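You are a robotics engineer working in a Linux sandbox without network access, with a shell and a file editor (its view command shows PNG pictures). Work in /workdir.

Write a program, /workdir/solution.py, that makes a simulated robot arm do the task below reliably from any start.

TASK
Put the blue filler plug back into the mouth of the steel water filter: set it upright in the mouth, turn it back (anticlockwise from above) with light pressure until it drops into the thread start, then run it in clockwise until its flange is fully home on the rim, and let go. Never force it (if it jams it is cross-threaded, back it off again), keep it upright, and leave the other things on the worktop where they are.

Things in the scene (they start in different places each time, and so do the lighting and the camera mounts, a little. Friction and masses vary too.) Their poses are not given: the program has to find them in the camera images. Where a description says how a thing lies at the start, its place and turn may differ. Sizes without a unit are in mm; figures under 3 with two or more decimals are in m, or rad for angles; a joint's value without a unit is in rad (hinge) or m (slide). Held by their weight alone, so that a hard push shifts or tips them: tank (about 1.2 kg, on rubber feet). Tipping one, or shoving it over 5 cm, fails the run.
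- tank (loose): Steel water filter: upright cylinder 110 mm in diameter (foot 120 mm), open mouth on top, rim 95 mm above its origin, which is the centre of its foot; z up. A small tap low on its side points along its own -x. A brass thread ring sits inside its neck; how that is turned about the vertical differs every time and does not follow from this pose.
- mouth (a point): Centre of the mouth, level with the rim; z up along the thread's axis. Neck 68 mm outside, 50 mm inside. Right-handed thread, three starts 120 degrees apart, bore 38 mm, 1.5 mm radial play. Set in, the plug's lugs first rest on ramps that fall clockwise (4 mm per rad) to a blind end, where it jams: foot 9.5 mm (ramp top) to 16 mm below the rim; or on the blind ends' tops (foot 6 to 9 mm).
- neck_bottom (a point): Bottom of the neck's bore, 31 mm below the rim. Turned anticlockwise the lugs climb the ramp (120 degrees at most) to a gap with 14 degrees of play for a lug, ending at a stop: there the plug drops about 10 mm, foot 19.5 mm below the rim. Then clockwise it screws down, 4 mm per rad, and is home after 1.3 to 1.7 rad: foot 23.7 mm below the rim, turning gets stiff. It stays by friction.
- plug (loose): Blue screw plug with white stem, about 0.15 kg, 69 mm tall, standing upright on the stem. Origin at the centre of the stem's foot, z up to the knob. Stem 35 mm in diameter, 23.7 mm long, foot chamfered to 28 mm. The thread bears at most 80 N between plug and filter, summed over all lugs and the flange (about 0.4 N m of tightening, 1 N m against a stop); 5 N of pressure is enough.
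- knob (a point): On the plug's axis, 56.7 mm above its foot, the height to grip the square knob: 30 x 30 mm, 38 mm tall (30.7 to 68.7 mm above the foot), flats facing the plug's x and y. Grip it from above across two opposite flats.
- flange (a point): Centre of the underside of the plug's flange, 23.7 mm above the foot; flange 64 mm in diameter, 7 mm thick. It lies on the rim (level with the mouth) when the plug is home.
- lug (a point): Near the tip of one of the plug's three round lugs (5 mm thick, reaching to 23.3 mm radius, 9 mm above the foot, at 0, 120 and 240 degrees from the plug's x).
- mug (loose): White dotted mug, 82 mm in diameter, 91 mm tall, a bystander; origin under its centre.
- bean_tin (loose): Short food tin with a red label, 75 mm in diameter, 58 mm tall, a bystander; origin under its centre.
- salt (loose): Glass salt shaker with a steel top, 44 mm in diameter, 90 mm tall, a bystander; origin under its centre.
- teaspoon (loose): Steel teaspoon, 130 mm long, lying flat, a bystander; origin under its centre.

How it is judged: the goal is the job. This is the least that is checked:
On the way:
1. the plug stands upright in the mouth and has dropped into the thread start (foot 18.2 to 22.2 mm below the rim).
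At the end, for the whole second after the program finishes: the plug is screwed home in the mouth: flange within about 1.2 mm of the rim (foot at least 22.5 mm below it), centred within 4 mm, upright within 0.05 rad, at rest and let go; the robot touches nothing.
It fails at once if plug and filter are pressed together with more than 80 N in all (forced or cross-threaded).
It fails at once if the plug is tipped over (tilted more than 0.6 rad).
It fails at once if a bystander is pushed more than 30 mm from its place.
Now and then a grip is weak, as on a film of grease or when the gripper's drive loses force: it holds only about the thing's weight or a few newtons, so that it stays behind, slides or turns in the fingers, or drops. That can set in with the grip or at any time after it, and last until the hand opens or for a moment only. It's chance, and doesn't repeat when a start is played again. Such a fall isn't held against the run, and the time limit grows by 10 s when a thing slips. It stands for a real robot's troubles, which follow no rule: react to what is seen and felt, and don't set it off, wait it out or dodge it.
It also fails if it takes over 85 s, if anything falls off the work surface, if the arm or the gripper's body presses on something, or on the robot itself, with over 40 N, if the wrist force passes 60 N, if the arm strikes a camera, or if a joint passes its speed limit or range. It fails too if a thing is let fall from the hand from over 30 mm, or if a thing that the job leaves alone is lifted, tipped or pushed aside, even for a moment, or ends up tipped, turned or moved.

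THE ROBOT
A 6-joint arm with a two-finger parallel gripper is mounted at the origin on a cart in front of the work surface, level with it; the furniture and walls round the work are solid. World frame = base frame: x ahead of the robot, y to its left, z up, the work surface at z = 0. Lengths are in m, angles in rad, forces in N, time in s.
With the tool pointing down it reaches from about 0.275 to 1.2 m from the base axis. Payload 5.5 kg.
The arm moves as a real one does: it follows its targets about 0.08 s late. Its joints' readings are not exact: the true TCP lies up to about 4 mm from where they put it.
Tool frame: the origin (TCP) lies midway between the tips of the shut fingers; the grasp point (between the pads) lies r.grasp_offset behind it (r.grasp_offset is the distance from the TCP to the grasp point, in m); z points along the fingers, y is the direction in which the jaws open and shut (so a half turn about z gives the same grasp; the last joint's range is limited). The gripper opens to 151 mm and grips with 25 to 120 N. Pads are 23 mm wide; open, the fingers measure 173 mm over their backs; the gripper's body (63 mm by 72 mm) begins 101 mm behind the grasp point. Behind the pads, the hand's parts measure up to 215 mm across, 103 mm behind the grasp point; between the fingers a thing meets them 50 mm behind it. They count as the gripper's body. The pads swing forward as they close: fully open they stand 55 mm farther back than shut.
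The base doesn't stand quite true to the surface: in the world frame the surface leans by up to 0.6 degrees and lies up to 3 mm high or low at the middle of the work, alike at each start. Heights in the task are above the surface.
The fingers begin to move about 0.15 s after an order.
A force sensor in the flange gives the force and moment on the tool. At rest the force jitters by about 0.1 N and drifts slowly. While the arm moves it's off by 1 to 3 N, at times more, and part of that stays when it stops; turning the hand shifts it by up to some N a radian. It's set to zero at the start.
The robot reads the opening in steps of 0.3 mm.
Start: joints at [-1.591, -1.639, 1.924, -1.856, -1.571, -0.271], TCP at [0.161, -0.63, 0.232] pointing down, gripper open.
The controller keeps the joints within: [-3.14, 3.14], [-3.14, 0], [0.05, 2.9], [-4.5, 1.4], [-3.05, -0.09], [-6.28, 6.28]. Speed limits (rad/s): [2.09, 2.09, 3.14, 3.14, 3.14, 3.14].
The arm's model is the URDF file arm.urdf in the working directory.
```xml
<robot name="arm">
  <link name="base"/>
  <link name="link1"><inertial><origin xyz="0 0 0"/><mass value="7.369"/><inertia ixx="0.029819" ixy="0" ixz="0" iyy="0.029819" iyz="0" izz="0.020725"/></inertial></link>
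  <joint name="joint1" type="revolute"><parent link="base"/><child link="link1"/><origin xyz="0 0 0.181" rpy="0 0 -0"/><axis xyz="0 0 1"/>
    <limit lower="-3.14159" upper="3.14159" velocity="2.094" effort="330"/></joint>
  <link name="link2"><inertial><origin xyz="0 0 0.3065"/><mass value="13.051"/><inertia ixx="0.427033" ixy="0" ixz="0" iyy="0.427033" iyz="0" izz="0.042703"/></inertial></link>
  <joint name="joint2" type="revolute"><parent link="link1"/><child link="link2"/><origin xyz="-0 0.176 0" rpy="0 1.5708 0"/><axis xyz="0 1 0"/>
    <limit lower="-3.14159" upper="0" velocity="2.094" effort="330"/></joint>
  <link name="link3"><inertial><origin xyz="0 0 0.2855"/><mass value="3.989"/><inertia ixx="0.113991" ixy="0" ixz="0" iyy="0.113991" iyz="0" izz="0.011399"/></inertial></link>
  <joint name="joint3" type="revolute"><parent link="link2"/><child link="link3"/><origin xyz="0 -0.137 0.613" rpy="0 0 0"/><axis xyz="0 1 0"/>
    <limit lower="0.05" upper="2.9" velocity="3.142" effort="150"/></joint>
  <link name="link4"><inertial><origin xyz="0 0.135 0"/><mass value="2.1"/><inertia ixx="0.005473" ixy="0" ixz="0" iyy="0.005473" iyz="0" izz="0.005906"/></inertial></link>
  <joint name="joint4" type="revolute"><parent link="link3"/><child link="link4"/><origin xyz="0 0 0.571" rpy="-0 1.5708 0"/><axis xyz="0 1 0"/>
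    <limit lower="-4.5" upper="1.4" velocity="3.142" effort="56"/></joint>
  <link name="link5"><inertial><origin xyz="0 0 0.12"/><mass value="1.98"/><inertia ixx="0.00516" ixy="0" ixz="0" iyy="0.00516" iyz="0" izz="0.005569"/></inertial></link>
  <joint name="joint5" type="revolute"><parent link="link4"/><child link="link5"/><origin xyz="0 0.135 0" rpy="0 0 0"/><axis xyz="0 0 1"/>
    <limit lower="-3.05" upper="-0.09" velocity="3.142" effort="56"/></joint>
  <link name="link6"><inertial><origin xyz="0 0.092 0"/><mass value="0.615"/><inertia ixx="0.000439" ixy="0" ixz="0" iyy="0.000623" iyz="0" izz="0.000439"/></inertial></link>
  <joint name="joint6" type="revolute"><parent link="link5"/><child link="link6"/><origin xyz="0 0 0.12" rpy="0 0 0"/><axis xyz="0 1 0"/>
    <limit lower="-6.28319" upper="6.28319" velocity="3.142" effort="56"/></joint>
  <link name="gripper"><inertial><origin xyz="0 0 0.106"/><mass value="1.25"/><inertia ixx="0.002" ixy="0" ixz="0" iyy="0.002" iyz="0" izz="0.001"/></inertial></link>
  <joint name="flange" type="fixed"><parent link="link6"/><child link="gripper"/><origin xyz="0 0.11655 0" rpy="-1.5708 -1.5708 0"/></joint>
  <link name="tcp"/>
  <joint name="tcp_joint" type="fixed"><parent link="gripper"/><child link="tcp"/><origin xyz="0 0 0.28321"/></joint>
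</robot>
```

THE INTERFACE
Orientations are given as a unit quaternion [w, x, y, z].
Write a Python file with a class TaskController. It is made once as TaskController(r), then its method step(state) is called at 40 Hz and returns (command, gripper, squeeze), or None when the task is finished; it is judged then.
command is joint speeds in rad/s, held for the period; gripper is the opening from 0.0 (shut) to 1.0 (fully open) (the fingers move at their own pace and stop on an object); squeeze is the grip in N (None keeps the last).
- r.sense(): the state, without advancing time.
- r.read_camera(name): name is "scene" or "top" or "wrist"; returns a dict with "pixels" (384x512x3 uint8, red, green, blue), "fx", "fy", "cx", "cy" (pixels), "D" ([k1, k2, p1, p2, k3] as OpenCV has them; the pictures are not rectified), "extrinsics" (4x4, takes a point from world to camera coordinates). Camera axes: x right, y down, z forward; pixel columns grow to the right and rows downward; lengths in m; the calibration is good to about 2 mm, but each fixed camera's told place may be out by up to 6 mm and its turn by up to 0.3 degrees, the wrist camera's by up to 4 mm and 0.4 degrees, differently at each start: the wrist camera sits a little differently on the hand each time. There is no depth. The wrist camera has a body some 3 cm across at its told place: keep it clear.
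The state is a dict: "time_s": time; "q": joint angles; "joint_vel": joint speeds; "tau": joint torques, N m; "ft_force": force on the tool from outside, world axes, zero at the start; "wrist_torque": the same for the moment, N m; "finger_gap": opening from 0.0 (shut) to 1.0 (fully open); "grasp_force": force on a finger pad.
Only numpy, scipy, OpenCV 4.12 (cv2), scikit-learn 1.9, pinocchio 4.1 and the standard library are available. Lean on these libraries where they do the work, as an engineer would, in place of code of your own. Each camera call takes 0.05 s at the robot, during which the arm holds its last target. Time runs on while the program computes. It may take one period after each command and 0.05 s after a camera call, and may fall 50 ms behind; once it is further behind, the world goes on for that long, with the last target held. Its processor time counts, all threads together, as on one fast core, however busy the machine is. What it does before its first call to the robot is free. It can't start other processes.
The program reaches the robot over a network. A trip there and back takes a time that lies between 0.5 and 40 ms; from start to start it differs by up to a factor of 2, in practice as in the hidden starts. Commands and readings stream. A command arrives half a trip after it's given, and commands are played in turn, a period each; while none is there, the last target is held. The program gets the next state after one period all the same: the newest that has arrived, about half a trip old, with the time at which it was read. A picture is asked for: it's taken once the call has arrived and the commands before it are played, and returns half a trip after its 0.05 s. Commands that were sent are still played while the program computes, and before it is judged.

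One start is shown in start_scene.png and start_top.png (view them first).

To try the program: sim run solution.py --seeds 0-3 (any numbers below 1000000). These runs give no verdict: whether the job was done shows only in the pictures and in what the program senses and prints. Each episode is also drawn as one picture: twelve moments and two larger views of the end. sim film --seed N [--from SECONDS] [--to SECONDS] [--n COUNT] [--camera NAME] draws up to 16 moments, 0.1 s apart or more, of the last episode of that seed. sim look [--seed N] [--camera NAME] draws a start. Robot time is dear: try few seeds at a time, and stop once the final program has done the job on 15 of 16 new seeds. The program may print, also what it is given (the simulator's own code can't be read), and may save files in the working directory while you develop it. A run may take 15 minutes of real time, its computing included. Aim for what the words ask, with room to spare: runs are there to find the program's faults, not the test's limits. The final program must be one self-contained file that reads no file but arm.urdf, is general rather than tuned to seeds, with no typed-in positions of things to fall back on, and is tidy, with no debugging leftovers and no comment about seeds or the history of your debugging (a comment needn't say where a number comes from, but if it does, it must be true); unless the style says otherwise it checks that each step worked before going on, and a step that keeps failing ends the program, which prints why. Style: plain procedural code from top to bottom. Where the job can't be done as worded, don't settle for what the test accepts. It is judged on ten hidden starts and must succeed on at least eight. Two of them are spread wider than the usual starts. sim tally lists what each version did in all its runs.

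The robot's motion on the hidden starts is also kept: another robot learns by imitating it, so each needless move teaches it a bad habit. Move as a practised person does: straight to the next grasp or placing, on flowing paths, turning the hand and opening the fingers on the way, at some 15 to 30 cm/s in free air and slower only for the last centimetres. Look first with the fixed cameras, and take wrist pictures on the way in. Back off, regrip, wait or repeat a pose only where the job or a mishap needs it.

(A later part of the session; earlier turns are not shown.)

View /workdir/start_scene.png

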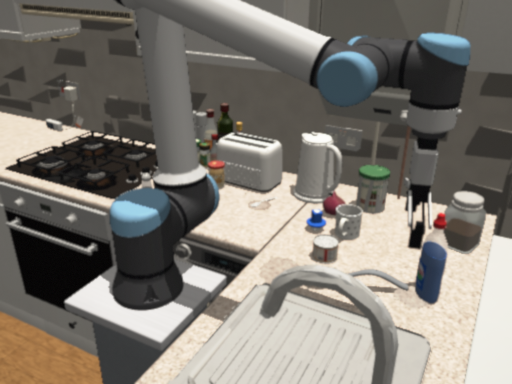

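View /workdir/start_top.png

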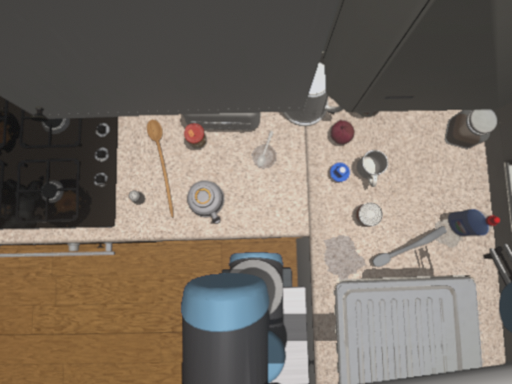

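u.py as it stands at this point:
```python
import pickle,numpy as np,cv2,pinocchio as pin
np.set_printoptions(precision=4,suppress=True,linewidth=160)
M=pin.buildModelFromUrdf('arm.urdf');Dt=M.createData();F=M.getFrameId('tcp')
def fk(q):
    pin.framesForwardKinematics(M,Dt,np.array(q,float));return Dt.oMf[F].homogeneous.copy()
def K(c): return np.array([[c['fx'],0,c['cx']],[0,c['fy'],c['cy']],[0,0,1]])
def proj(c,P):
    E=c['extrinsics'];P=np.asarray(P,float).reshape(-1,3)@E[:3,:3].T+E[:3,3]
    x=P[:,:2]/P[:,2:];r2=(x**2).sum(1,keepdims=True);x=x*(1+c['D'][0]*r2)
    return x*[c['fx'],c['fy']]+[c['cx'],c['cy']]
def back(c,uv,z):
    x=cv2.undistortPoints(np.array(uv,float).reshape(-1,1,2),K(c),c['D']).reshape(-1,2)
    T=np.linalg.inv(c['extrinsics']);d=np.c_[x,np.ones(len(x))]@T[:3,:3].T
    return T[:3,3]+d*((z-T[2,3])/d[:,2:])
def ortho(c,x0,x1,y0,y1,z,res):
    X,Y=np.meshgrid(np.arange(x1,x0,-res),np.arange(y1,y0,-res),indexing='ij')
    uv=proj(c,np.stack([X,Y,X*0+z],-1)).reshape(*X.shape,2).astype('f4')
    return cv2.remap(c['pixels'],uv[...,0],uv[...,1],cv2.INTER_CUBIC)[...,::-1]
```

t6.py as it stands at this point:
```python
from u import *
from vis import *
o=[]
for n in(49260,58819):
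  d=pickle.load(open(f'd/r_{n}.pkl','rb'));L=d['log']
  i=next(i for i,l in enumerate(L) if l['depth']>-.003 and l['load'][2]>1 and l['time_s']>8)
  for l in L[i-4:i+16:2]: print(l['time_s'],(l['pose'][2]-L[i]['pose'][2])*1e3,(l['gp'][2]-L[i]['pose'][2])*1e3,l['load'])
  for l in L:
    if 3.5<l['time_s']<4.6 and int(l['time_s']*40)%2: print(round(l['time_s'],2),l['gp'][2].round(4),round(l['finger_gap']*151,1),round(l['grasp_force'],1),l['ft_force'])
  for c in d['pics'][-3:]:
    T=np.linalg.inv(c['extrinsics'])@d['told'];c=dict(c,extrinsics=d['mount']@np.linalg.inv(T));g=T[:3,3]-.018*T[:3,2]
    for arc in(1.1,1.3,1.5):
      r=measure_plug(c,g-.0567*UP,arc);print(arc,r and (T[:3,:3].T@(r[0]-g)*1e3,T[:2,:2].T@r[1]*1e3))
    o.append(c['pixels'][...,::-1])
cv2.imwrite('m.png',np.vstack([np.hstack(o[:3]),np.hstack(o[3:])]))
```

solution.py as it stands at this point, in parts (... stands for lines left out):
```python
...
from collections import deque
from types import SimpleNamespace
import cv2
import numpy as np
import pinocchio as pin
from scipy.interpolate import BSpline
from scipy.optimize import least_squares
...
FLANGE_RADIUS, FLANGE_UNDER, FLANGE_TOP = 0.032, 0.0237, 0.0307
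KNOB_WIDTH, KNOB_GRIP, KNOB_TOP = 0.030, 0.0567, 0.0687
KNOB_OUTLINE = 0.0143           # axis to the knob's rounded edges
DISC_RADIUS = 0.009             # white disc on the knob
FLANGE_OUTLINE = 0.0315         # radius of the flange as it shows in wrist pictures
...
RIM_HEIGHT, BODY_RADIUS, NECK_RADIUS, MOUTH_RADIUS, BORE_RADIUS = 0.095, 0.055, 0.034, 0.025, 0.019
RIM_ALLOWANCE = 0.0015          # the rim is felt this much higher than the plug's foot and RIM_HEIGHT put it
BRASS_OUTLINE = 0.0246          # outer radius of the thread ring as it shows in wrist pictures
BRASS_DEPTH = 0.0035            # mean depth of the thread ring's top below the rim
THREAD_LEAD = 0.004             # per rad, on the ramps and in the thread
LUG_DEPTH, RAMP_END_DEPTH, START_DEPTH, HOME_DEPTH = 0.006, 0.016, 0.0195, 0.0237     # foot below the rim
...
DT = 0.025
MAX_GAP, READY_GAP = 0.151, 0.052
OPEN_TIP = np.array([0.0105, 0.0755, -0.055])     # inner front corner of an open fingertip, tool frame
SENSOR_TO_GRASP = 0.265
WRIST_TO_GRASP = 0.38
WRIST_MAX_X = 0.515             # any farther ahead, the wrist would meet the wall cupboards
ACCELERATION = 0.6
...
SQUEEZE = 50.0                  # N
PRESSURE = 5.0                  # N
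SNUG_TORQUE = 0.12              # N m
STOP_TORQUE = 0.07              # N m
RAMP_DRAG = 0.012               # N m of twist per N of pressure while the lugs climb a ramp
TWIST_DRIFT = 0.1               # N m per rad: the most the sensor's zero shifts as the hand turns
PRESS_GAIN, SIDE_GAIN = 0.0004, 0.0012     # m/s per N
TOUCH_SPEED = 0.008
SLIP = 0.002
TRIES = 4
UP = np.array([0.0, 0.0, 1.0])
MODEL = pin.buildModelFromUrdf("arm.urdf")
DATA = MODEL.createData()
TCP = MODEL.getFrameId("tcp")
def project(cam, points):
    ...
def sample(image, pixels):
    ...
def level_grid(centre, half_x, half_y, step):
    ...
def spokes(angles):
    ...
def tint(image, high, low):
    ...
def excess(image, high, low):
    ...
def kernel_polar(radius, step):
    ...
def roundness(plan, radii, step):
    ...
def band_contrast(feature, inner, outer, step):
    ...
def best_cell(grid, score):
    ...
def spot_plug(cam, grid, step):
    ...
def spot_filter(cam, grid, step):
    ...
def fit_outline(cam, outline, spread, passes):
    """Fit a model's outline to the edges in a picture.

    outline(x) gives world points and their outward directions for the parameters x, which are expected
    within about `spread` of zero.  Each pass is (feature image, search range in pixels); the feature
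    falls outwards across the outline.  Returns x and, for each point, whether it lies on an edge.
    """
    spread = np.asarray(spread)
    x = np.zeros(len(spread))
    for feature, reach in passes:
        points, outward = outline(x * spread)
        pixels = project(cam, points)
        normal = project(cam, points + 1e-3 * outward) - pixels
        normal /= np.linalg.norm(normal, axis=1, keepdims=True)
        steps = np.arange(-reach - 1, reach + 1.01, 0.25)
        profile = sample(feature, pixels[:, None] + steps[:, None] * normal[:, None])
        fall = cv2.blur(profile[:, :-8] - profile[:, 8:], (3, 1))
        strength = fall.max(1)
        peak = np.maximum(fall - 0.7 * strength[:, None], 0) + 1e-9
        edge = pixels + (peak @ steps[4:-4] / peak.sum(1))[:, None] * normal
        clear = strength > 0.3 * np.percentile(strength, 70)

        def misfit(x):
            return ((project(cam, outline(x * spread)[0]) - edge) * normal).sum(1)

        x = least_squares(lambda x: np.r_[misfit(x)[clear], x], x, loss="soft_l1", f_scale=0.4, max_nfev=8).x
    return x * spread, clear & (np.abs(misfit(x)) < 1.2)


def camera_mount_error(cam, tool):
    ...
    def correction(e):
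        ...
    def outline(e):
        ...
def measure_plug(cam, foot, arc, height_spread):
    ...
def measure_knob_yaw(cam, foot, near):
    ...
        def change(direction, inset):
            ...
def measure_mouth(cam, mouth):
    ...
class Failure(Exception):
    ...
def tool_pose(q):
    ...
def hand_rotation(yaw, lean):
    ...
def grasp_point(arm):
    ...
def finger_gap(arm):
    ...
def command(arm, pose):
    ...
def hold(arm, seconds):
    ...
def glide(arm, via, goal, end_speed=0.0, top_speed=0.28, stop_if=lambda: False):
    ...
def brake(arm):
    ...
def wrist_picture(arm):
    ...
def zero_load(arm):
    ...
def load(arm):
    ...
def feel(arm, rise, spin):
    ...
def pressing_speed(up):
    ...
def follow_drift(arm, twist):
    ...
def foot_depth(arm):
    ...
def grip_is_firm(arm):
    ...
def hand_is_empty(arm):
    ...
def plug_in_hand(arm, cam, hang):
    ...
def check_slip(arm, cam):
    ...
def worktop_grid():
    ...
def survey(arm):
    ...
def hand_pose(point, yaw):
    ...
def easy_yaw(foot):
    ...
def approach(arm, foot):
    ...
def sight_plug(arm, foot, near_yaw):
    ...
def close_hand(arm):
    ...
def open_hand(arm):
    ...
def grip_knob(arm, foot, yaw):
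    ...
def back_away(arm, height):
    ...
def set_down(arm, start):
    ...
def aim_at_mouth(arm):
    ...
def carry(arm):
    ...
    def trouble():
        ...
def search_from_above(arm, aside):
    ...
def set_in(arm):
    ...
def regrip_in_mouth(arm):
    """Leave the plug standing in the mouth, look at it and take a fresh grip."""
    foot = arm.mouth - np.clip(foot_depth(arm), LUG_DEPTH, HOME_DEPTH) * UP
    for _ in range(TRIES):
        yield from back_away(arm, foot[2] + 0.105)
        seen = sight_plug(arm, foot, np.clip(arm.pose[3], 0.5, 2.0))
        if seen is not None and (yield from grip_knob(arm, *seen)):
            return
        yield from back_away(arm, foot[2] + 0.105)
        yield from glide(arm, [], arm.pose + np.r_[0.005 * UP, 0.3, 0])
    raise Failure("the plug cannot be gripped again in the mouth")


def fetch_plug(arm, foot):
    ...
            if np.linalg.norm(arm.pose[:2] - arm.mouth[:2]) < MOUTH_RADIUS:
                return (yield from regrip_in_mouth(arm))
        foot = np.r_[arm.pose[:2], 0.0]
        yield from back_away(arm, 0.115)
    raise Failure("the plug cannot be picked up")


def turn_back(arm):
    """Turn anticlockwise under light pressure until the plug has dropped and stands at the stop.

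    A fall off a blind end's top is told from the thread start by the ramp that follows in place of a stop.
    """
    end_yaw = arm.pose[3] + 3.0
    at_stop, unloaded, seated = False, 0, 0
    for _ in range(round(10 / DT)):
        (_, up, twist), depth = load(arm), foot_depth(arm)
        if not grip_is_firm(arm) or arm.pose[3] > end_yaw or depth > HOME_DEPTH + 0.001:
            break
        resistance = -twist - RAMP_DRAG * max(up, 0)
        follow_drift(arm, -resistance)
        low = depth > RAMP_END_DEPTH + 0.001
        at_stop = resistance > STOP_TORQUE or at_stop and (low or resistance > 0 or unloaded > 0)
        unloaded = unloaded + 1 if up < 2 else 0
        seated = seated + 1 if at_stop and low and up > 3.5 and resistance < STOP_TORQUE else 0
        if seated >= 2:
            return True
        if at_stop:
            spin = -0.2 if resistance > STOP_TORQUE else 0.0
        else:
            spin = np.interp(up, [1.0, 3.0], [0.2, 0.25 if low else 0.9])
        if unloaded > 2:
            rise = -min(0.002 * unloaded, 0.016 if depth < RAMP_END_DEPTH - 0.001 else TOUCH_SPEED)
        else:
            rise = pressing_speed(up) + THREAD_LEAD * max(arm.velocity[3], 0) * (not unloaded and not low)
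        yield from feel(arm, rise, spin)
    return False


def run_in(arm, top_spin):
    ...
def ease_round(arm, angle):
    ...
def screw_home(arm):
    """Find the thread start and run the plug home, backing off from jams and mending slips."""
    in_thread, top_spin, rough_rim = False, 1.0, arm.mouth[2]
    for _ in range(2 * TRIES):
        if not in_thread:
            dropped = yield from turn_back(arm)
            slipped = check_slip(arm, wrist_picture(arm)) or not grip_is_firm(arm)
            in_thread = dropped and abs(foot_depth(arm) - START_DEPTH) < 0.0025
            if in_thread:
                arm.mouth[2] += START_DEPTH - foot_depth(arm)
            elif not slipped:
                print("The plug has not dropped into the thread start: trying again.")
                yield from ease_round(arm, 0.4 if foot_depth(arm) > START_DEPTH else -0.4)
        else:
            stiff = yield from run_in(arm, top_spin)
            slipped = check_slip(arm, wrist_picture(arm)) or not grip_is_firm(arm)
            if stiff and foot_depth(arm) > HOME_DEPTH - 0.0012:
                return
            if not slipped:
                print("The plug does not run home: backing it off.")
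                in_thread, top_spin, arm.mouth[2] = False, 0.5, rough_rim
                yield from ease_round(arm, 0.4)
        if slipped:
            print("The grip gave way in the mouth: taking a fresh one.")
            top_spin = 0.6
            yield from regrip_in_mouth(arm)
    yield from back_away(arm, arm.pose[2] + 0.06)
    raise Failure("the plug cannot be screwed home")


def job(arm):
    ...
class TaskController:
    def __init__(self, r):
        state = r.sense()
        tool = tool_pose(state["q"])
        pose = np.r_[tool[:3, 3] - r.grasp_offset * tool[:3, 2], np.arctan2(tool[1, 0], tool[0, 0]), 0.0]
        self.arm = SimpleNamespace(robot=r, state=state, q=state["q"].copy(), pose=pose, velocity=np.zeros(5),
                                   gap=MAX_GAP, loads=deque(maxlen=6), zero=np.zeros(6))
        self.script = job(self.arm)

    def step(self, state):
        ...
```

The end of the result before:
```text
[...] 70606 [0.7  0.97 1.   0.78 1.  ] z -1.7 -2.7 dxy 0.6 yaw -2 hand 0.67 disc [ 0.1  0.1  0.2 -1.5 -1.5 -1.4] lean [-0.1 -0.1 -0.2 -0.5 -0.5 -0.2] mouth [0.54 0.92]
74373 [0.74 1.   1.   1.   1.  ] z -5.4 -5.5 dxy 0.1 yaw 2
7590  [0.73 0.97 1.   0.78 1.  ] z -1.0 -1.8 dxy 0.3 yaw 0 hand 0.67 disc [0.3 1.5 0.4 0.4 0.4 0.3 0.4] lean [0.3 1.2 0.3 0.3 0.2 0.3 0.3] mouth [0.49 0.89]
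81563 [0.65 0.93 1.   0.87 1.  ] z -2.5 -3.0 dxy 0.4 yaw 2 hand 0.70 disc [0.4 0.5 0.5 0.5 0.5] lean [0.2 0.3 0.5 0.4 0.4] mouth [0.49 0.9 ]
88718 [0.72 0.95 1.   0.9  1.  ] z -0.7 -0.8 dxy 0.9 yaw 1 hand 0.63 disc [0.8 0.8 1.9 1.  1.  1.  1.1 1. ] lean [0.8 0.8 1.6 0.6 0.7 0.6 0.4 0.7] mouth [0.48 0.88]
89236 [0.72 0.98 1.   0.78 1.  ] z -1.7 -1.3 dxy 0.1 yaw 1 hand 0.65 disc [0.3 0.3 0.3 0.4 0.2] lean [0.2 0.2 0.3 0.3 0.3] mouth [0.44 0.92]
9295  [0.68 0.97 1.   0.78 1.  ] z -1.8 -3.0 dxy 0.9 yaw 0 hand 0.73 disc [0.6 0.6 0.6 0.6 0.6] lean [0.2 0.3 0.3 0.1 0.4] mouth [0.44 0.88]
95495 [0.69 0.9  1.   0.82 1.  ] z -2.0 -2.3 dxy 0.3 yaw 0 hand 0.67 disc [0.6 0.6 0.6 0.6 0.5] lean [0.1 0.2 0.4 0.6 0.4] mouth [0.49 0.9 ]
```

```bash
cd /workdir; python3 - <<'E'
s=open('solution.py').read()
def rep(a,b):
    global s
    assert s.count(a)==1,a
    s=s.replace(a,b)
rep("np.abs(misfit(x)) < 1.2","np.abs(misfit(x)) < 1.8")
rep("def turn_back(arm):","def turn_back(arm, doubt):")
rep("in place of a stop.\n","in place of a stop.\n    `doubt` is how far the reckoned depth may be out.\n")
rep("depth > HOME_DEPTH + 0.001:","depth > HOME_DEPTH + doubt:")
rep("low = depth > RAMP_END_DEPTH + 0.001","low = depth > START_DEPTH - doubt")
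rep("0.016 if depth < RAMP_END_DEPTH - 0.001 else","0.016 if depth < RAMP_END_DEPTH - 0.0015 else")
rep("    in_thread, top_spin, rough_rim = False, 1.0, arm.mouth[2]\n","    in_thread, rough_rim = False, arm.mouth[2]\n")
rep("""        if not in_thread:
            dropped = yield from turn_back(arm)""","""        doubt, top_spin = (0.005, 0.6) if arm.wary else (0.0025, 1.0)
        if not in_thread:
            dropped = yield from turn_back(arm, doubt)""")
rep("- START_DEPTH) < 0.0025","- START_DEPTH) < doubt")
rep('''trying again.")\n''','''trying again.")\n                arm.wary = True\n''')
rep("in_thread, top_spin, arm.mouth[2] = False, 0.5, rough_rim","in_thread, arm.wary, arm.mouth[2] = False, True, rough_rim")
rep("            top_spin = 0.6\n","")
rep('''take a fresh grip."""\n''','''take a fresh grip."""\n    arm.wary = True\n''')
rep("zero=np.zeros(6))","zero=np.zeros(6), wary=False)")
open('solution.py','w').write(s)
E
sed -i 's/^def turn_back(arm):/def turn_back(arm,db):/; s/_tb0(arm);/_tb0(arm,db);/' logw.py
cat solution.py logw.py > dev.py; sim run dev.py --seeds 30-30| grep -v drawn;  (cat solution.py logw.py inj.py; echo "PLAN=[('turn_back',4,'force'),('run_in',75,'force')]") > i1.py; sim run i1.py --seeds 32-32 | grep -v drawn
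python3 pl.py 1778:6:14.5 89236:6:14; python3 -c "
from u import *
im=np.full((900,1500,3),255,'u1')
for k,n in enumerate((1778,95495,9295)):
  L=pickle.load(open(f'd/r_{n}.pkl','rb'))['log'];t=np.array([l['time_s'] for l in L]);p=np.array([l['gp'] for l in L]);y=np.unwrap([np.arctan2(*fk(l['q'])[1::-1,0]) for l in L])
  v=np.linalg.norm(np.diff(p,axis=0),axis=1)/np.diff(t)
  for s,c in((v*800,(200,0,0)),(p[1:,2]*800,(0,150,0)),(abs(np.diff(y)/np.diff(t))*100,(0,0,200))): cv2.polylines(im,[np.c_[t[1:]*95,300*k+290-s].astype('i4')],False,c,1,cv2.LINE_AA)
  for g in(0,.1,.2,.3): cv2.line(im,(0,int(300*k+290-800*g)),(1500,int(300*k+290-800*g)),(220,)*3)
cv2.imwrite('m2.png',im)"
```

View /workdir/m.png

View /workdir/m2.png

```text
seed 30: ran (15.38 s)
  peaks (forces smoothed over 0.04 s; joint_speed as a share of its limit): {'wrist_N': 7.73, 'joint_speed': 0.35}
  printed:
     back True t=10.5 depth 13.4->19.8 turn 1.22 lean 0.00 [0.4662 0.1245 0.094 ]
     in True t=13.1 depth 19.5->23.6 turn 1.72 hang 56.8
    The plug is home and snug, its foot 23.7 mm below the rim.
     release twist 0.17 after -0.03
    d/r_22461.pkl
1 run
seed 32: ran (20.07 s)
  peaks (forces smoothed over 0.04 s; joint_speed as a share of its limit): {'wrist_N': 7.23, 'joint_speed': 0.31}
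  printed:
    INJECT turn_back force 8.0083
     back False t=8.0 depth 10.8->11.0 turn 0.03 lean 0.00 [0.4911 0.177  0.0916]
    The grip gave way in the mouth: taking a fresh one.
     release twist 0.02 after 0.01
     back True t=12.1 depth 7.9->16.6 turn 0.67 lean 0.00 [0.4911 0.177  0.0916]
    INJECT run_in force 14.0083
     in False t=14.0 depth 19.5->22.2 turn 1.09 hang 56.7
    The grip gave way in the mouth: taking a fresh one.
     release twist 0.01 after -0.01
     in True t=17.8 depth 22.3->23.4 turn 0.63 hang 56.7
    The plug is home and snug, its foot 23.3 mm below the rim.
     release twist 0.16 after 0.01
    d/r_74373.pkl
1 run
```

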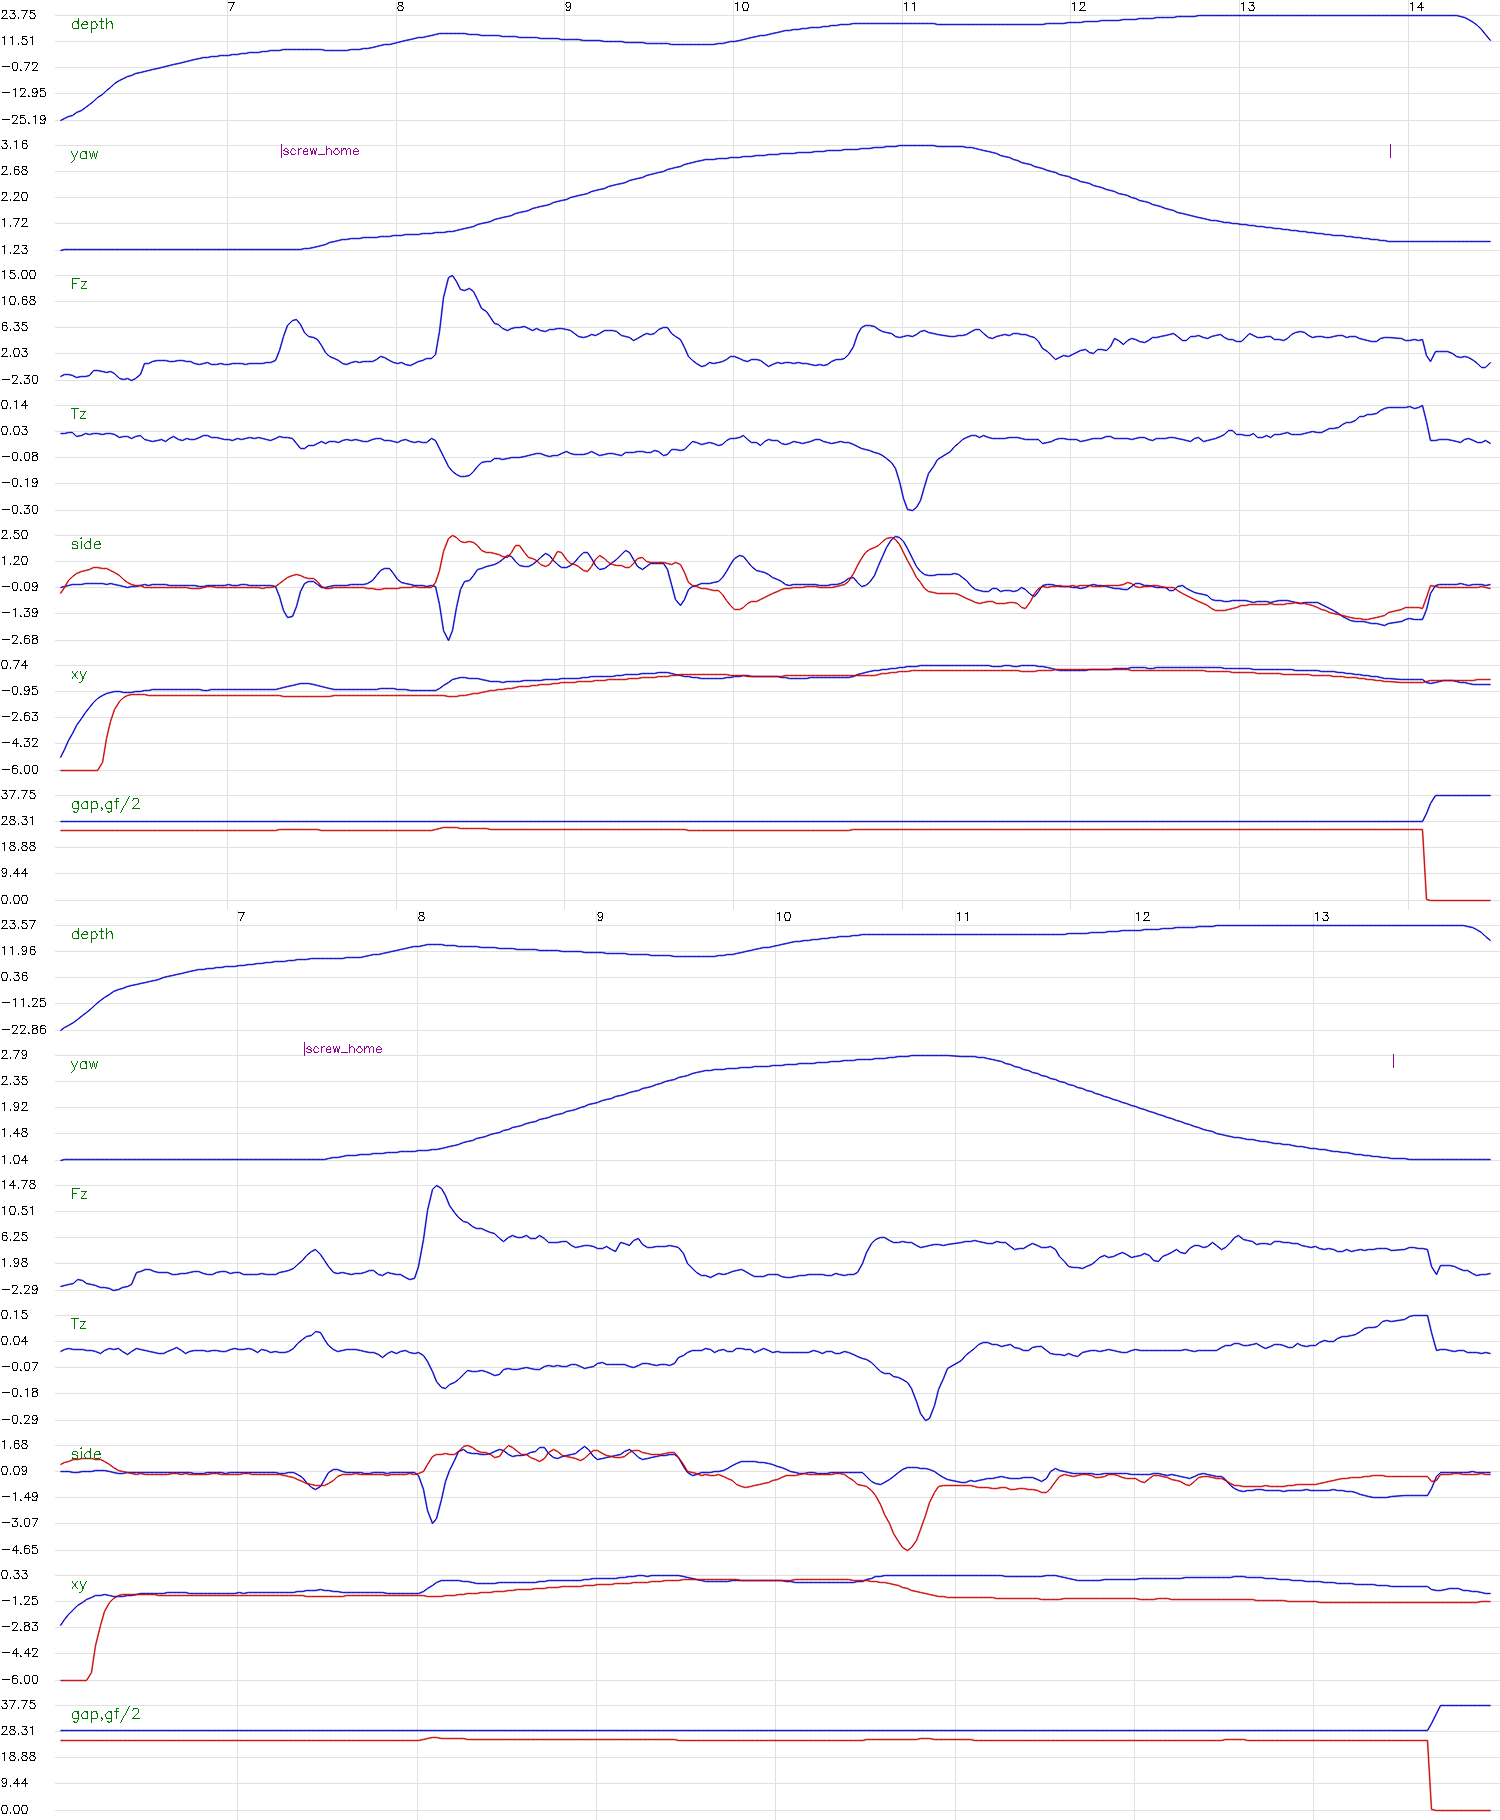

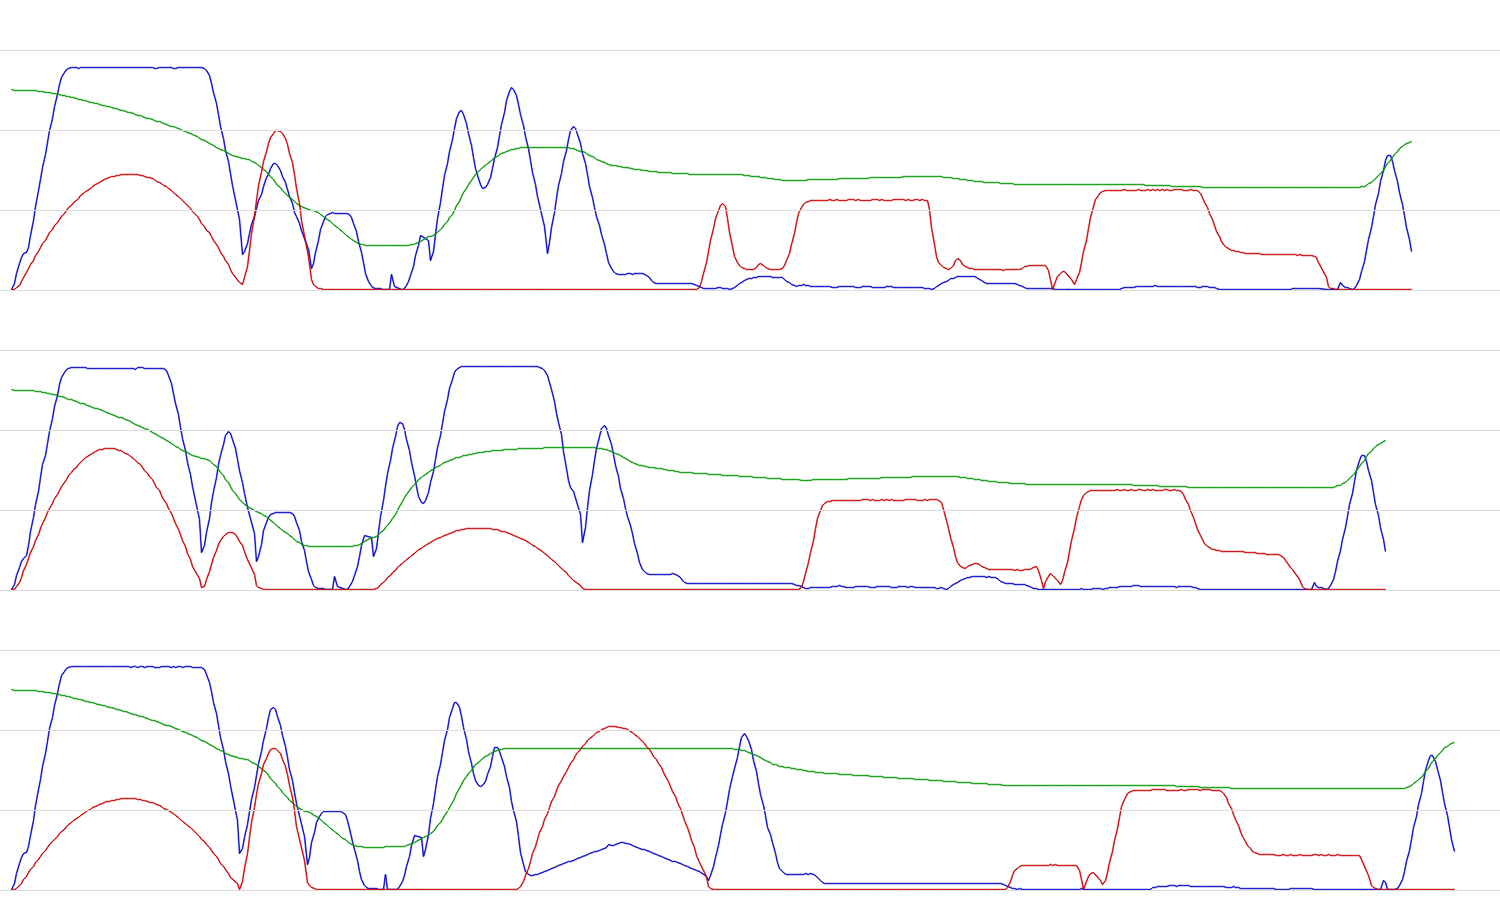

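```bash
cd /workdir; python3 -c "
from u import *
for n in(88718,7590):
  L=pickle.load(open(f'd/r_{n}.pkl','rb'))['log'];i=next(i for i,l in enumerate(L) if 'carry' in l['phase'])
  print(n)
  for l in L[i-3:i+75:3]: print(round(l['time_s'],2),l['phase'][11:],l['gp'][2].round(4),round(l['finger_gap']*151,1),round(l['grasp_force'],1),l['load'][2].round(1))
"; sed -n '/^# ---.* the steps/,$p' solution.py
```

```text
88718
3.76 grip_knob/close_hand/hold 0.0558 33.7 0.0 0.3
3.83 carry/glide 0.0563 28.5 49.7 4.2
3.96 carry/glide 0.0564 28.5 49.2 2.3
4.03 carry/glide 0.0576 28.5 49.3 -3.0
4.11 carry/glide 0.0617 28.5 49.3 -3.2
4.23 carry/glide 0.0689 27.9 54.9 -3.9
4.31 carry/glide/brake 0.0757 29.4 21.1 -3.6
4.38 carry/glide/brake 0.0843 27.9 56.3 -2.0
4.51 carry/set_down/glide 0.0895 27.9 56.3 -0.8
4.58 carry/set_down/glide 0.089 27.9 56.3 -1.5
4.66 carry/set_down/glide 0.0863 27.9 56.3 -0.8
4.73 carry/set_down/glide 0.0807 27.9 56.3 -0.8
4.81 carry/set_down/glide 0.0738 27.9 56.3 -1.6
4.88 carry/set_down/glide 0.0676 27.9 56.3 -2.0
4.96 carry/set_down/feel 0.064 27.9 56.3 -2.2
5.03 carry/set_down/feel 0.0628 27.9 56.3 -1.8
5.11 carry/set_down/feel 0.0622 27.9 56.3 -1.6
5.18 carry/set_down/feel 0.0617 27.9 56.3 -1.8
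5.26 carry/set_down/feel 0.0611 27.9 56.3 -1.7
5.33 carry/set_down/feel 0.0605 27.9 56.3 -1.3
5.41 carry/set_down/feel 0.0599 27.9 56.3 -0.9
5.48 carry/set_down/feel 0.0593 27.9 56.3 -1.1
5.56  0.0589 27.9 57.9 9.3
5.63  0.0589 27.9 58.0 11.5
5.71  0.0588 30.3 0.1 5.5
5.78  0.0585 42.0 0.0 0.8
7590
4.11 grip_knob/close_hand/hold 0.0549 33.7 0.0 0.0
4.18 carry/glide 0.0553 28.5 50.7 2.0
4.31 carry/glide 0.0553 28.5 50.3 0.7
4.38 carry/glide 0.0566 28.2 51.1 -2.0
4.46 carry/glide/brake 0.0607 29.7 10.8 -1.2
4.58 carry/set_down/glide 0.0646 27.9 55.9 -0.6
4.66 carry/set_down/glide 0.0643 27.9 55.9 -1.3
4.73 carry/set_down/feel 0.0629 27.9 55.9 -1.7
4.81 carry/set_down/feel 0.0621 27.9 55.9 -1.0
4.88 carry/set_down/feel 0.0614 27.9 55.9 -1.0
4.96 carry/set_down/feel 0.0608 27.9 55.9 -0.9
5.03 carry/set_down/feel 0.0602 27.9 55.9 -1.5
5.11 carry/set_down/feel 0.0596 27.9 55.9 -1.6
5.18 carry/set_down/feel 0.059 27.9 55.9 -1.1
5.26 carry/set_down/feel 0.0584 27.9 55.9 -1.1
5.33  0.0579 27.9 57.5 4.3
5.41  0.0578 27.9 57.7 11.0
5.48  0.0578 27.9 57.6 10.7
5.56  0.0575 38.3 0.0 -0.2
5.63  0.0574 50.3 0.0 0.2
5.71  0.0579 52.1 0.0 -0.8
5.78  0.0607 52.1 0.0 -1.4
5.86  0.0668 52.1 0.0 -2.1
5.93  0.0762 52.1 0.0 -2.3
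6.01  0.0884 52.1 0.0 -0.4
6.08  0.0998 52.1 0.0 0.6
# ---------------------------------------------------------------- the steps of the job

def worktop_grid():
    """Candidate places on the worktop between the arm's inner reach and the cupboards, 3 mm apart."""
    return level_grid(np.array([0.46, 0.0, 0.0]), 0.21, 0.54, 0.003)


def survey(arm):
    """Find plug and filter from above, and check how the wrist camera sits.  Returns the plug's rough foot."""
    for _ in range(TRIES):
        top = arm.robot.read_camera("top")
        foot, arm.mouth = spot_plug(top, worktop_grid(), 0.003), spot_filter(top, worktop_grid(), 0.003)
        if foot is not None and arm.mouth is not None:
            break
    else:
        raise Failure("the top camera does not show both the plug and the filter")
    cam, tool = arm.robot.read_camera("wrist"), tool_pose(arm.q)
    arm.told_mount = cam["extrinsics"] @ tool
    arm.true_mount = arm.told_mount @ camera_mount_error(cam, tool)
    return foot


def hand_pose(point, yaw):
    """The pose at a point, leaning back just enough to keep the wrist off the cupboards."""
    lean = max(point[0] - WRIST_MAX_X, 0) / (WRIST_TO_GRASP * max(np.cos(yaw), 0.5))
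    return np.r_[point, yaw, min(lean, 0.25)]


def easy_yaw(foot):
    """A handy yaw for the grip: half way round to the filter, or straight ahead where the hand must lean."""
    return 0.5 if foot[0] < WRIST_MAX_X - 0.005 else 0.1


def approach(arm, foot):
    """Sweep in to where the wrist camera has a good view of the plug, setting the fingers on the way."""
    arm.gap = READY_GAP
    way = foot[:2] - arm.pose[:2]
    way = np.r_[way / max(np.linalg.norm(way), 0.15), 0]
    look = foot - 0.03 * way + 0.165 * UP
    look[0] = min(look[0], WRIST_MAX_X - 0.025)
    yaw, lean = hand_pose(foot, easy_yaw(foot))[3:]
    yield from glide(arm, [look - 0.07 * way + 0.04 * UP], np.r_[look, yaw, lean], end_speed=0.08)


def sight_plug(arm, foot, near_yaw):
    """Foot and knob yaw of the standing plug near a rough place, from a wrist picture.  None if not seen."""
    cam = wrist_picture(arm)
    rough = spot_plug(cam, level_grid(foot, 0.06, 0.06, 0.0015), 0.0015)
    seen = None if rough is None else measure_plug(cam, rough, 2.2, 0.004)
    if seen is None or np.linalg.norm(seen[1]) > 0.005:
        return None
    return seen[0], measure_knob_yaw(cam, seen[0], near_yaw)


def close_hand(arm):
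    """Grip the knob and note how the plug sits in the hand.  True if it is held firmly across its flats."""
    arm.gap, arm.hang = 0.0, KNOB_GRIP
    touching = 0
    for _ in range(40):
        arm.grip_gap = finger_gap(arm)
        if arm.grip_gap > KNOB_WIDTH + 0.012:
            zero_load(arm)
        yield from hold(arm, DT)
        touching += abs(finger_gap(arm) - KNOB_WIDTH) < 0.003
        if touching and grip_is_firm(arm):
            arm.grip_gap = finger_gap(arm)
            arm.grip_view = plug_in_hand(arm, wrist_picture(arm), arm.hang)
            return arm.grip_view is not None
        if touching > 6:
            break
    return False


def open_hand(arm):
    arm.gap = READY_GAP
    for _ in range(40):
        if finger_gap(arm) > READY_GAP - 0.008:
            return
        yield from hold(arm, DT)
    raise Failure("the fingers do not open")


def grip_knob(arm, foot, yaw):
    """Come down over the knob, taking a closer look on the way, and grip it.  True if it is held."""
    if arm.pose[2] > foot[2] + 0.12:
        yield from glide(arm, [foot + 0.125 * UP], hand_pose(foot + 0.1 * UP, yaw), end_speed=0.06)
        seen = measure_plug(wrist_picture(arm), foot, 2.0, 0.003)
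        foot = foot if seen is None else seen[0]
    else:
        yield from glide(arm, [], hand_pose(foot + 0.1 * UP, yaw))
    zero_load(arm)
    arrived = yield from glide(arm, [foot + 0.08 * UP], hand_pose(foot + KNOB_GRIP * UP, yaw), top_speed=0.1,
                               stop_if=lambda: load(arm)[1] > 10)
    if not arrived:
        print("The fingers met something on the way down to the knob.")
        return False
    for _ in range(2):
        if (yield from close_hand(arm)):
            return True
        print("The knob is not held firmly across its flats.")
        yield from open_hand(arm)
    return False


def back_away(arm, height):
    """Let go and rise until the grasp point is this high."""
    yield from open_hand(arm)
    yield from glide(arm, [], np.r_[arm.pose[:2], max(height, arm.pose[2]), arm.pose[3:]])


def set_down(arm, start):
    """Put the plug back where it was gripped, however far it has slid in the fingers."""
    yield from brake(arm)
    check_slip(arm, wrist_picture(arm))
    touch = start + np.r_[(arm.hang - KNOB_GRIP) * UP, 0, 0]
    if arm.pose[2] > touch[2] + 0.006:
        yield from glide(arm, [], touch + np.r_[0.005 * UP, 0, 0], top_speed=0.1, stop_if=lambda: load(arm)[1] > 4)
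    while arm.pose[2] > touch[2] and load(arm)[1] < 1.5:
        yield from feel(arm, -TOUCH_SPEED, 0)


def aim_at_mouth(arm):
    """Measure the mouth from beside it and bring the plug's foot just over it.  False if the plug is lost."""
    for _ in range(TRIES):
        cam = wrist_picture(arm)
        mouth = measure_mouth(cam, arm.mouth)
        if mouth is not None:
            break
        yield from glide(arm, [], arm.pose + np.r_[0.01 * UP, 0.2, 0])
    else:
        raise Failure("the wrist camera does not show the filter's mouth")
    arm.mouth[:2] = mouth
    check_slip(arm, cam)
    along, across = arm.grip_view[0]
    over = arm.mouth - along * spokes(arm.pose[3]) - across * spokes(arm.pose[3] + np.pi / 2) + (arm.hang + 0.005) * UP
    via = [np.r_[over[:2], max(arm.pose[2], over[2] + 0.015)]]
    return (yield from glide(arm, via, np.r_[over, arm.pose[3:]], end_speed=0.025, stop_if=lambda: hand_is_empty(arm)))


def carry(arm):
    """Lift the gripped plug and bring it over the mouth.  False if it was set down again or lost."""
    start = arm.pose

    def trouble():
        """A weak grip is mended on the worktop while that is close, and otherwise in the mouth."""
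        return hand_is_empty(arm) or not grip_is_firm(arm) and np.linalg.norm(arm.pose[:3] - start[:3]) < 0.05

    bearing = np.arctan2(*(arm.mouth - start[:3])[1::-1])
    bearing += 2 * np.pi * (bearing < -np.pi / 2)
    yaw, lean = np.clip(start[3], bearing - 0.45, bearing + 0.45), start[4]
    look = arm.mouth - 0.078 * spokes(bearing) + (KNOB_GRIP + 0.027) * UP
    look[0] = min(look[0], WRIST_MAX_X - 0.01 + WRIST_TO_GRASP * lean * min(np.cos(yaw), 0))
    via = [np.r_[start[:2], look[2] - 0.05], np.r_[start[:2], look[2]]]

    held = yield from glide(arm, [], start + np.r_[0.012 * UP, 0, 0], end_speed=0.08, stop_if=trouble)
    held = held and not check_slip(arm, wrist_picture(arm))
    if held and lean > 0.01:        # a leaning hand may turn only once it is back from the cupboards
        clear = np.r_[WRIST_MAX_X - 0.005, (2 * start[1] + look[1]) / 3, look[2], start[3:]]
        held, via = (yield from glide(arm, via, clear, end_speed=0.05, stop_if=trouble)), []
    held = held and (yield from glide(arm, via, np.r_[look, yaw, lean], end_speed=0.07, stop_if=trouble))
    if not held:
        print("The grip gave way as the plug was lifted.")
        if not hand_is_empty(arm):
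            yield from set_down(arm, start)
        return False
    return (yield from aim_at_mouth(arm))


def search_from_above(arm, aside):
    """Take the arm out of the top camera's view and find the plug again."""
    yield from glide(arm, [np.r_[arm.pose[:2], aside[2]]], aside)
    foot = spot_plug(arm.robot.read_camera("top"), worktop_grid(), 0.003)
    if foot is None:
        raise Failure("the plug is nowhere to be seen")
    return foot


def set_in(arm):
    """Lower the plug into the mouth until its lugs bear, lifting it clear if the foot catches on the rim."""
    for _ in range(TRIES):
        for _ in range(7):
            yield from command(arm, arm.pose - np.r_[0.02 * DT * UP, 0, 0])
        zero_load(arm)
        caught = 0
        while caught < 60:
            up, depth = load(arm)[1], foot_depth(arm)
            if up > 2 and depth > LUG_DEPTH - 0.002 or depth > HOME_DEPTH:
                return
            caught += up > 2
            speed = 0.02 if depth < LUG_DEPTH - 0.004 else TOUCH_SPEED
            yield from feel(arm, pressing_speed(up) if up > 2 else -speed, 0)
        check_slip(arm, wrist_picture(arm))
        if foot_depth(arm) > LUG_DEPTH - 0.002:
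            return
        print("The plug's foot is caught on the rim: looking again.")
        look = arm.pose + np.r_[0.03 * UP - 0.07 * spokes(arm.pose[3]), 0, 0]
        yield from glide(arm, [arm.pose[:3] + 0.03 * UP], look)
        yield from aim_at_mouth(arm)
    raise Failure("the plug does not go into the mouth")


def regrip_in_mouth(arm):
    """Leave the plug standing in the mouth, look at it and take a fresh grip."""
    arm.wary = True
    foot = arm.mouth - np.clip(foot_depth(arm), LUG_DEPTH, HOME_DEPTH) * UP
    for _ in range(TRIES):
        yield from back_away(arm, foot[2] + 0.105)
        seen = sight_plug(arm, foot, np.clip(arm.pose[3], 0.5, 2.0))
        if seen is not None and (yield from grip_knob(arm, *seen)):
            return
        yield from back_away(arm, foot[2] + 0.105)
        yield from glide(arm, [], arm.pose + np.r_[0.005 * UP, 0.3, 0])
    raise Failure("the plug cannot be gripped again in the mouth")


def fetch_plug(arm, foot):
    """Pick the plug up and set it in the mouth, picking it up again if it slips."""
    aside = arm.pose + np.r_[0.03 * UP, 0, 0]
    yield from approach(arm, foot)
    misses = 0
    for _ in range(TRIES + 1):
        seen = sight_plug(arm, foot, easy_yaw(foot))
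        if seen is None:
            misses += 1
            if misses == 2:
                raise Failure("the plug is not standing upright on the worktop")
            foot = yield from search_from_above(arm, aside)
            yield from approach(arm, foot)
            continue
        if (yield from grip_knob(arm, *seen)):
            arm.mouth[2] = arm.pose[2] - KNOB_GRIP + RIM_HEIGHT + RIM_ALLOWANCE
            if (yield from carry(arm)):
                return (yield from set_in(arm))
            if np.linalg.norm(arm.pose[:2] - arm.mouth[:2]) < MOUTH_RADIUS:
                return (yield from regrip_in_mouth(arm))
        foot = np.r_[arm.pose[:2], 0.0]
        yield from back_away(arm, 0.115)
    raise Failure("the plug cannot be picked up")


def turn_back(arm, doubt):
    """Turn anticlockwise under light pressure until the plug has dropped and stands at the stop.

    A fall off a blind end's top is told from the thread start by the ramp that follows in place of a stop.
    `doubt` is how far the reckoned depth may be out.
    """
    end_yaw = arm.pose[3] + 3.0
    at_stop, unloaded, seated = False, 0, 0
    for _ in range(round(10 / DT)):
        (_, up, twist), depth = load(arm), foot_depth(arm)
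        if not grip_is_firm(arm) or arm.pose[3] > end_yaw or depth > HOME_DEPTH + doubt:
            break
        resistance = -twist - RAMP_DRAG * max(up, 0)
        follow_drift(arm, -resistance)
        low = depth > START_DEPTH - doubt
        at_stop = resistance > STOP_TORQUE or at_stop and (low or resistance > 0 or unloaded > 0)
        unloaded = unloaded + 1 if up < 2 else 0
        seated = seated + 1 if at_stop and low and up > 3.5 and resistance < STOP_TORQUE else 0
        if seated >= 2:
            return True
        if at_stop:
            spin = -0.2 if resistance > STOP_TORQUE else 0.0
        else:
            spin = np.interp(up, [1.0, 3.0], [0.2, 0.25 if low else 0.9])
        if unloaded > 2:
            rise = -min(0.002 * unloaded, 0.016 if depth < RAMP_END_DEPTH - 0.0015 else TOUCH_SPEED)
        else:
            rise = pressing_speed(up) + THREAD_LEAD * max(arm.velocity[3], 0) * (not unloaded and not low)
        yield from feel(arm, rise, spin)
    return False


def run_in(arm, top_spin):
    """Turn clockwise, following the thread down, until it gets stiff.  False if it never does."""
    end_yaw = arm.pose[3] - 2.4
    while grip_is_firm(arm) and arm.pose[3] > end_yaw:
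        (_, up, twist), depth = load(arm), foot_depth(arm)
        if twist > SNUG_TORQUE:
            yield from hold(arm, DT)
            return True
        running = depth < HOME_DEPTH - 0.0005
        if running and twist > -0.05:
            follow_drift(arm, twist)
        spin = min(np.interp(depth, [HOME_DEPTH - 0.0012, HOME_DEPTH - 0.0002], [top_spin, 0.35]),
                   np.interp(twist, [0.04, SNUG_TORQUE], [top_spin, 0.12]))
        descent = THREAD_LEAD * arm.velocity[3] * (running and depth > START_DEPTH + 0.0001)
        yield from feel(arm, pressing_speed(up) + descent, -spin)
    return False


def ease_round(arm, angle):
    """Turn the plug a little way under light pressure, to free it; stops if that gets stiff."""
    for _ in range(round(abs(angle) / (0.3 * DT))):
        _, up, twist = load(arm)
        if -np.sign(angle) * twist > 2 * SNUG_TORQUE:
            break
        yield from feel(arm, pressing_speed(up), np.sign(angle) * 0.3)


def screw_home(arm):
    """Find the thread start and run the plug home, backing off from jams and mending slips."""
    in_thread, rough_rim = False, arm.mouth[2]
    for _ in range(2 * TRIES):
        doubt, top_spin = (0.005, 0.6) if arm.wary else (0.0025, 1.0)
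        if not in_thread:
            dropped = yield from turn_back(arm, doubt)
            slipped = check_slip(arm, wrist_picture(arm)) or not grip_is_firm(arm)
            in_thread = dropped and abs(foot_depth(arm) - START_DEPTH) < doubt
            if in_thread:
                arm.mouth[2] += START_DEPTH - foot_depth(arm)
            elif not slipped:
                print("The plug has not dropped into the thread start: trying again.")
                arm.wary = True
                yield from ease_round(arm, 0.4 if foot_depth(arm) > START_DEPTH else -0.4)
        else:
            stiff = yield from run_in(arm, top_spin)
            slipped = check_slip(arm, wrist_picture(arm)) or not grip_is_firm(arm)
            if stiff and foot_depth(arm) > HOME_DEPTH - 0.0012:
                return
            if not slipped:
                print("The plug does not run home: backing it off.")
                in_thread, arm.wary, arm.mouth[2] = False, True, rough_rim
                yield from ease_round(arm, 0.4)
        if slipped:
            print("The grip gave way in the mouth: taking a fresh one.")
            yield from regrip_in_mouth(arm)
    yield from back_away(arm, arm.pose[2] + 0.06)
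    raise Failure("the plug cannot be screwed home")


def job(arm):
    foot = survey(arm)
    yield from fetch_plug(arm, foot)
    if arm.mouth[0] + WRIST_TO_GRASP * arm.pose[4] > WRIST_MAX_X and arm.pose[4] > 0.02:
        yield from regrip_in_mouth(arm)     # turning with this lean would swing the wrist into the cupboards
    yield from screw_home(arm)
    print(f"The plug is home and snug, its foot {1000 * foot_depth(arm):.1f} mm below the rim.")
    yield from back_away(arm, arm.pose[2] + 0.06)


class TaskController:
    def __init__(self, r):
        state = r.sense()
        tool = tool_pose(state["q"])
        pose = np.r_[tool[:3, 3] - r.grasp_offset * tool[:3, 2], np.arctan2(tool[1, 0], tool[0, 0]), 0.0]
        self.arm = SimpleNamespace(robot=r, state=state, q=state["q"].copy(), pose=pose, velocity=np.zeros(5),
                                   gap=MAX_GAP, loads=deque(maxlen=6), zero=np.zeros(6), wary=False)
        self.script = job(self.arm)

    def step(self, state):
        self.arm.state = state
        self.arm.loads.append(np.r_[state["ft_force"], state["wrist_torque"]])
        try:
            return next(self.script, None)
        except Failure as reason:
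            print(f"Giving up: {reason}.")
            return None
```

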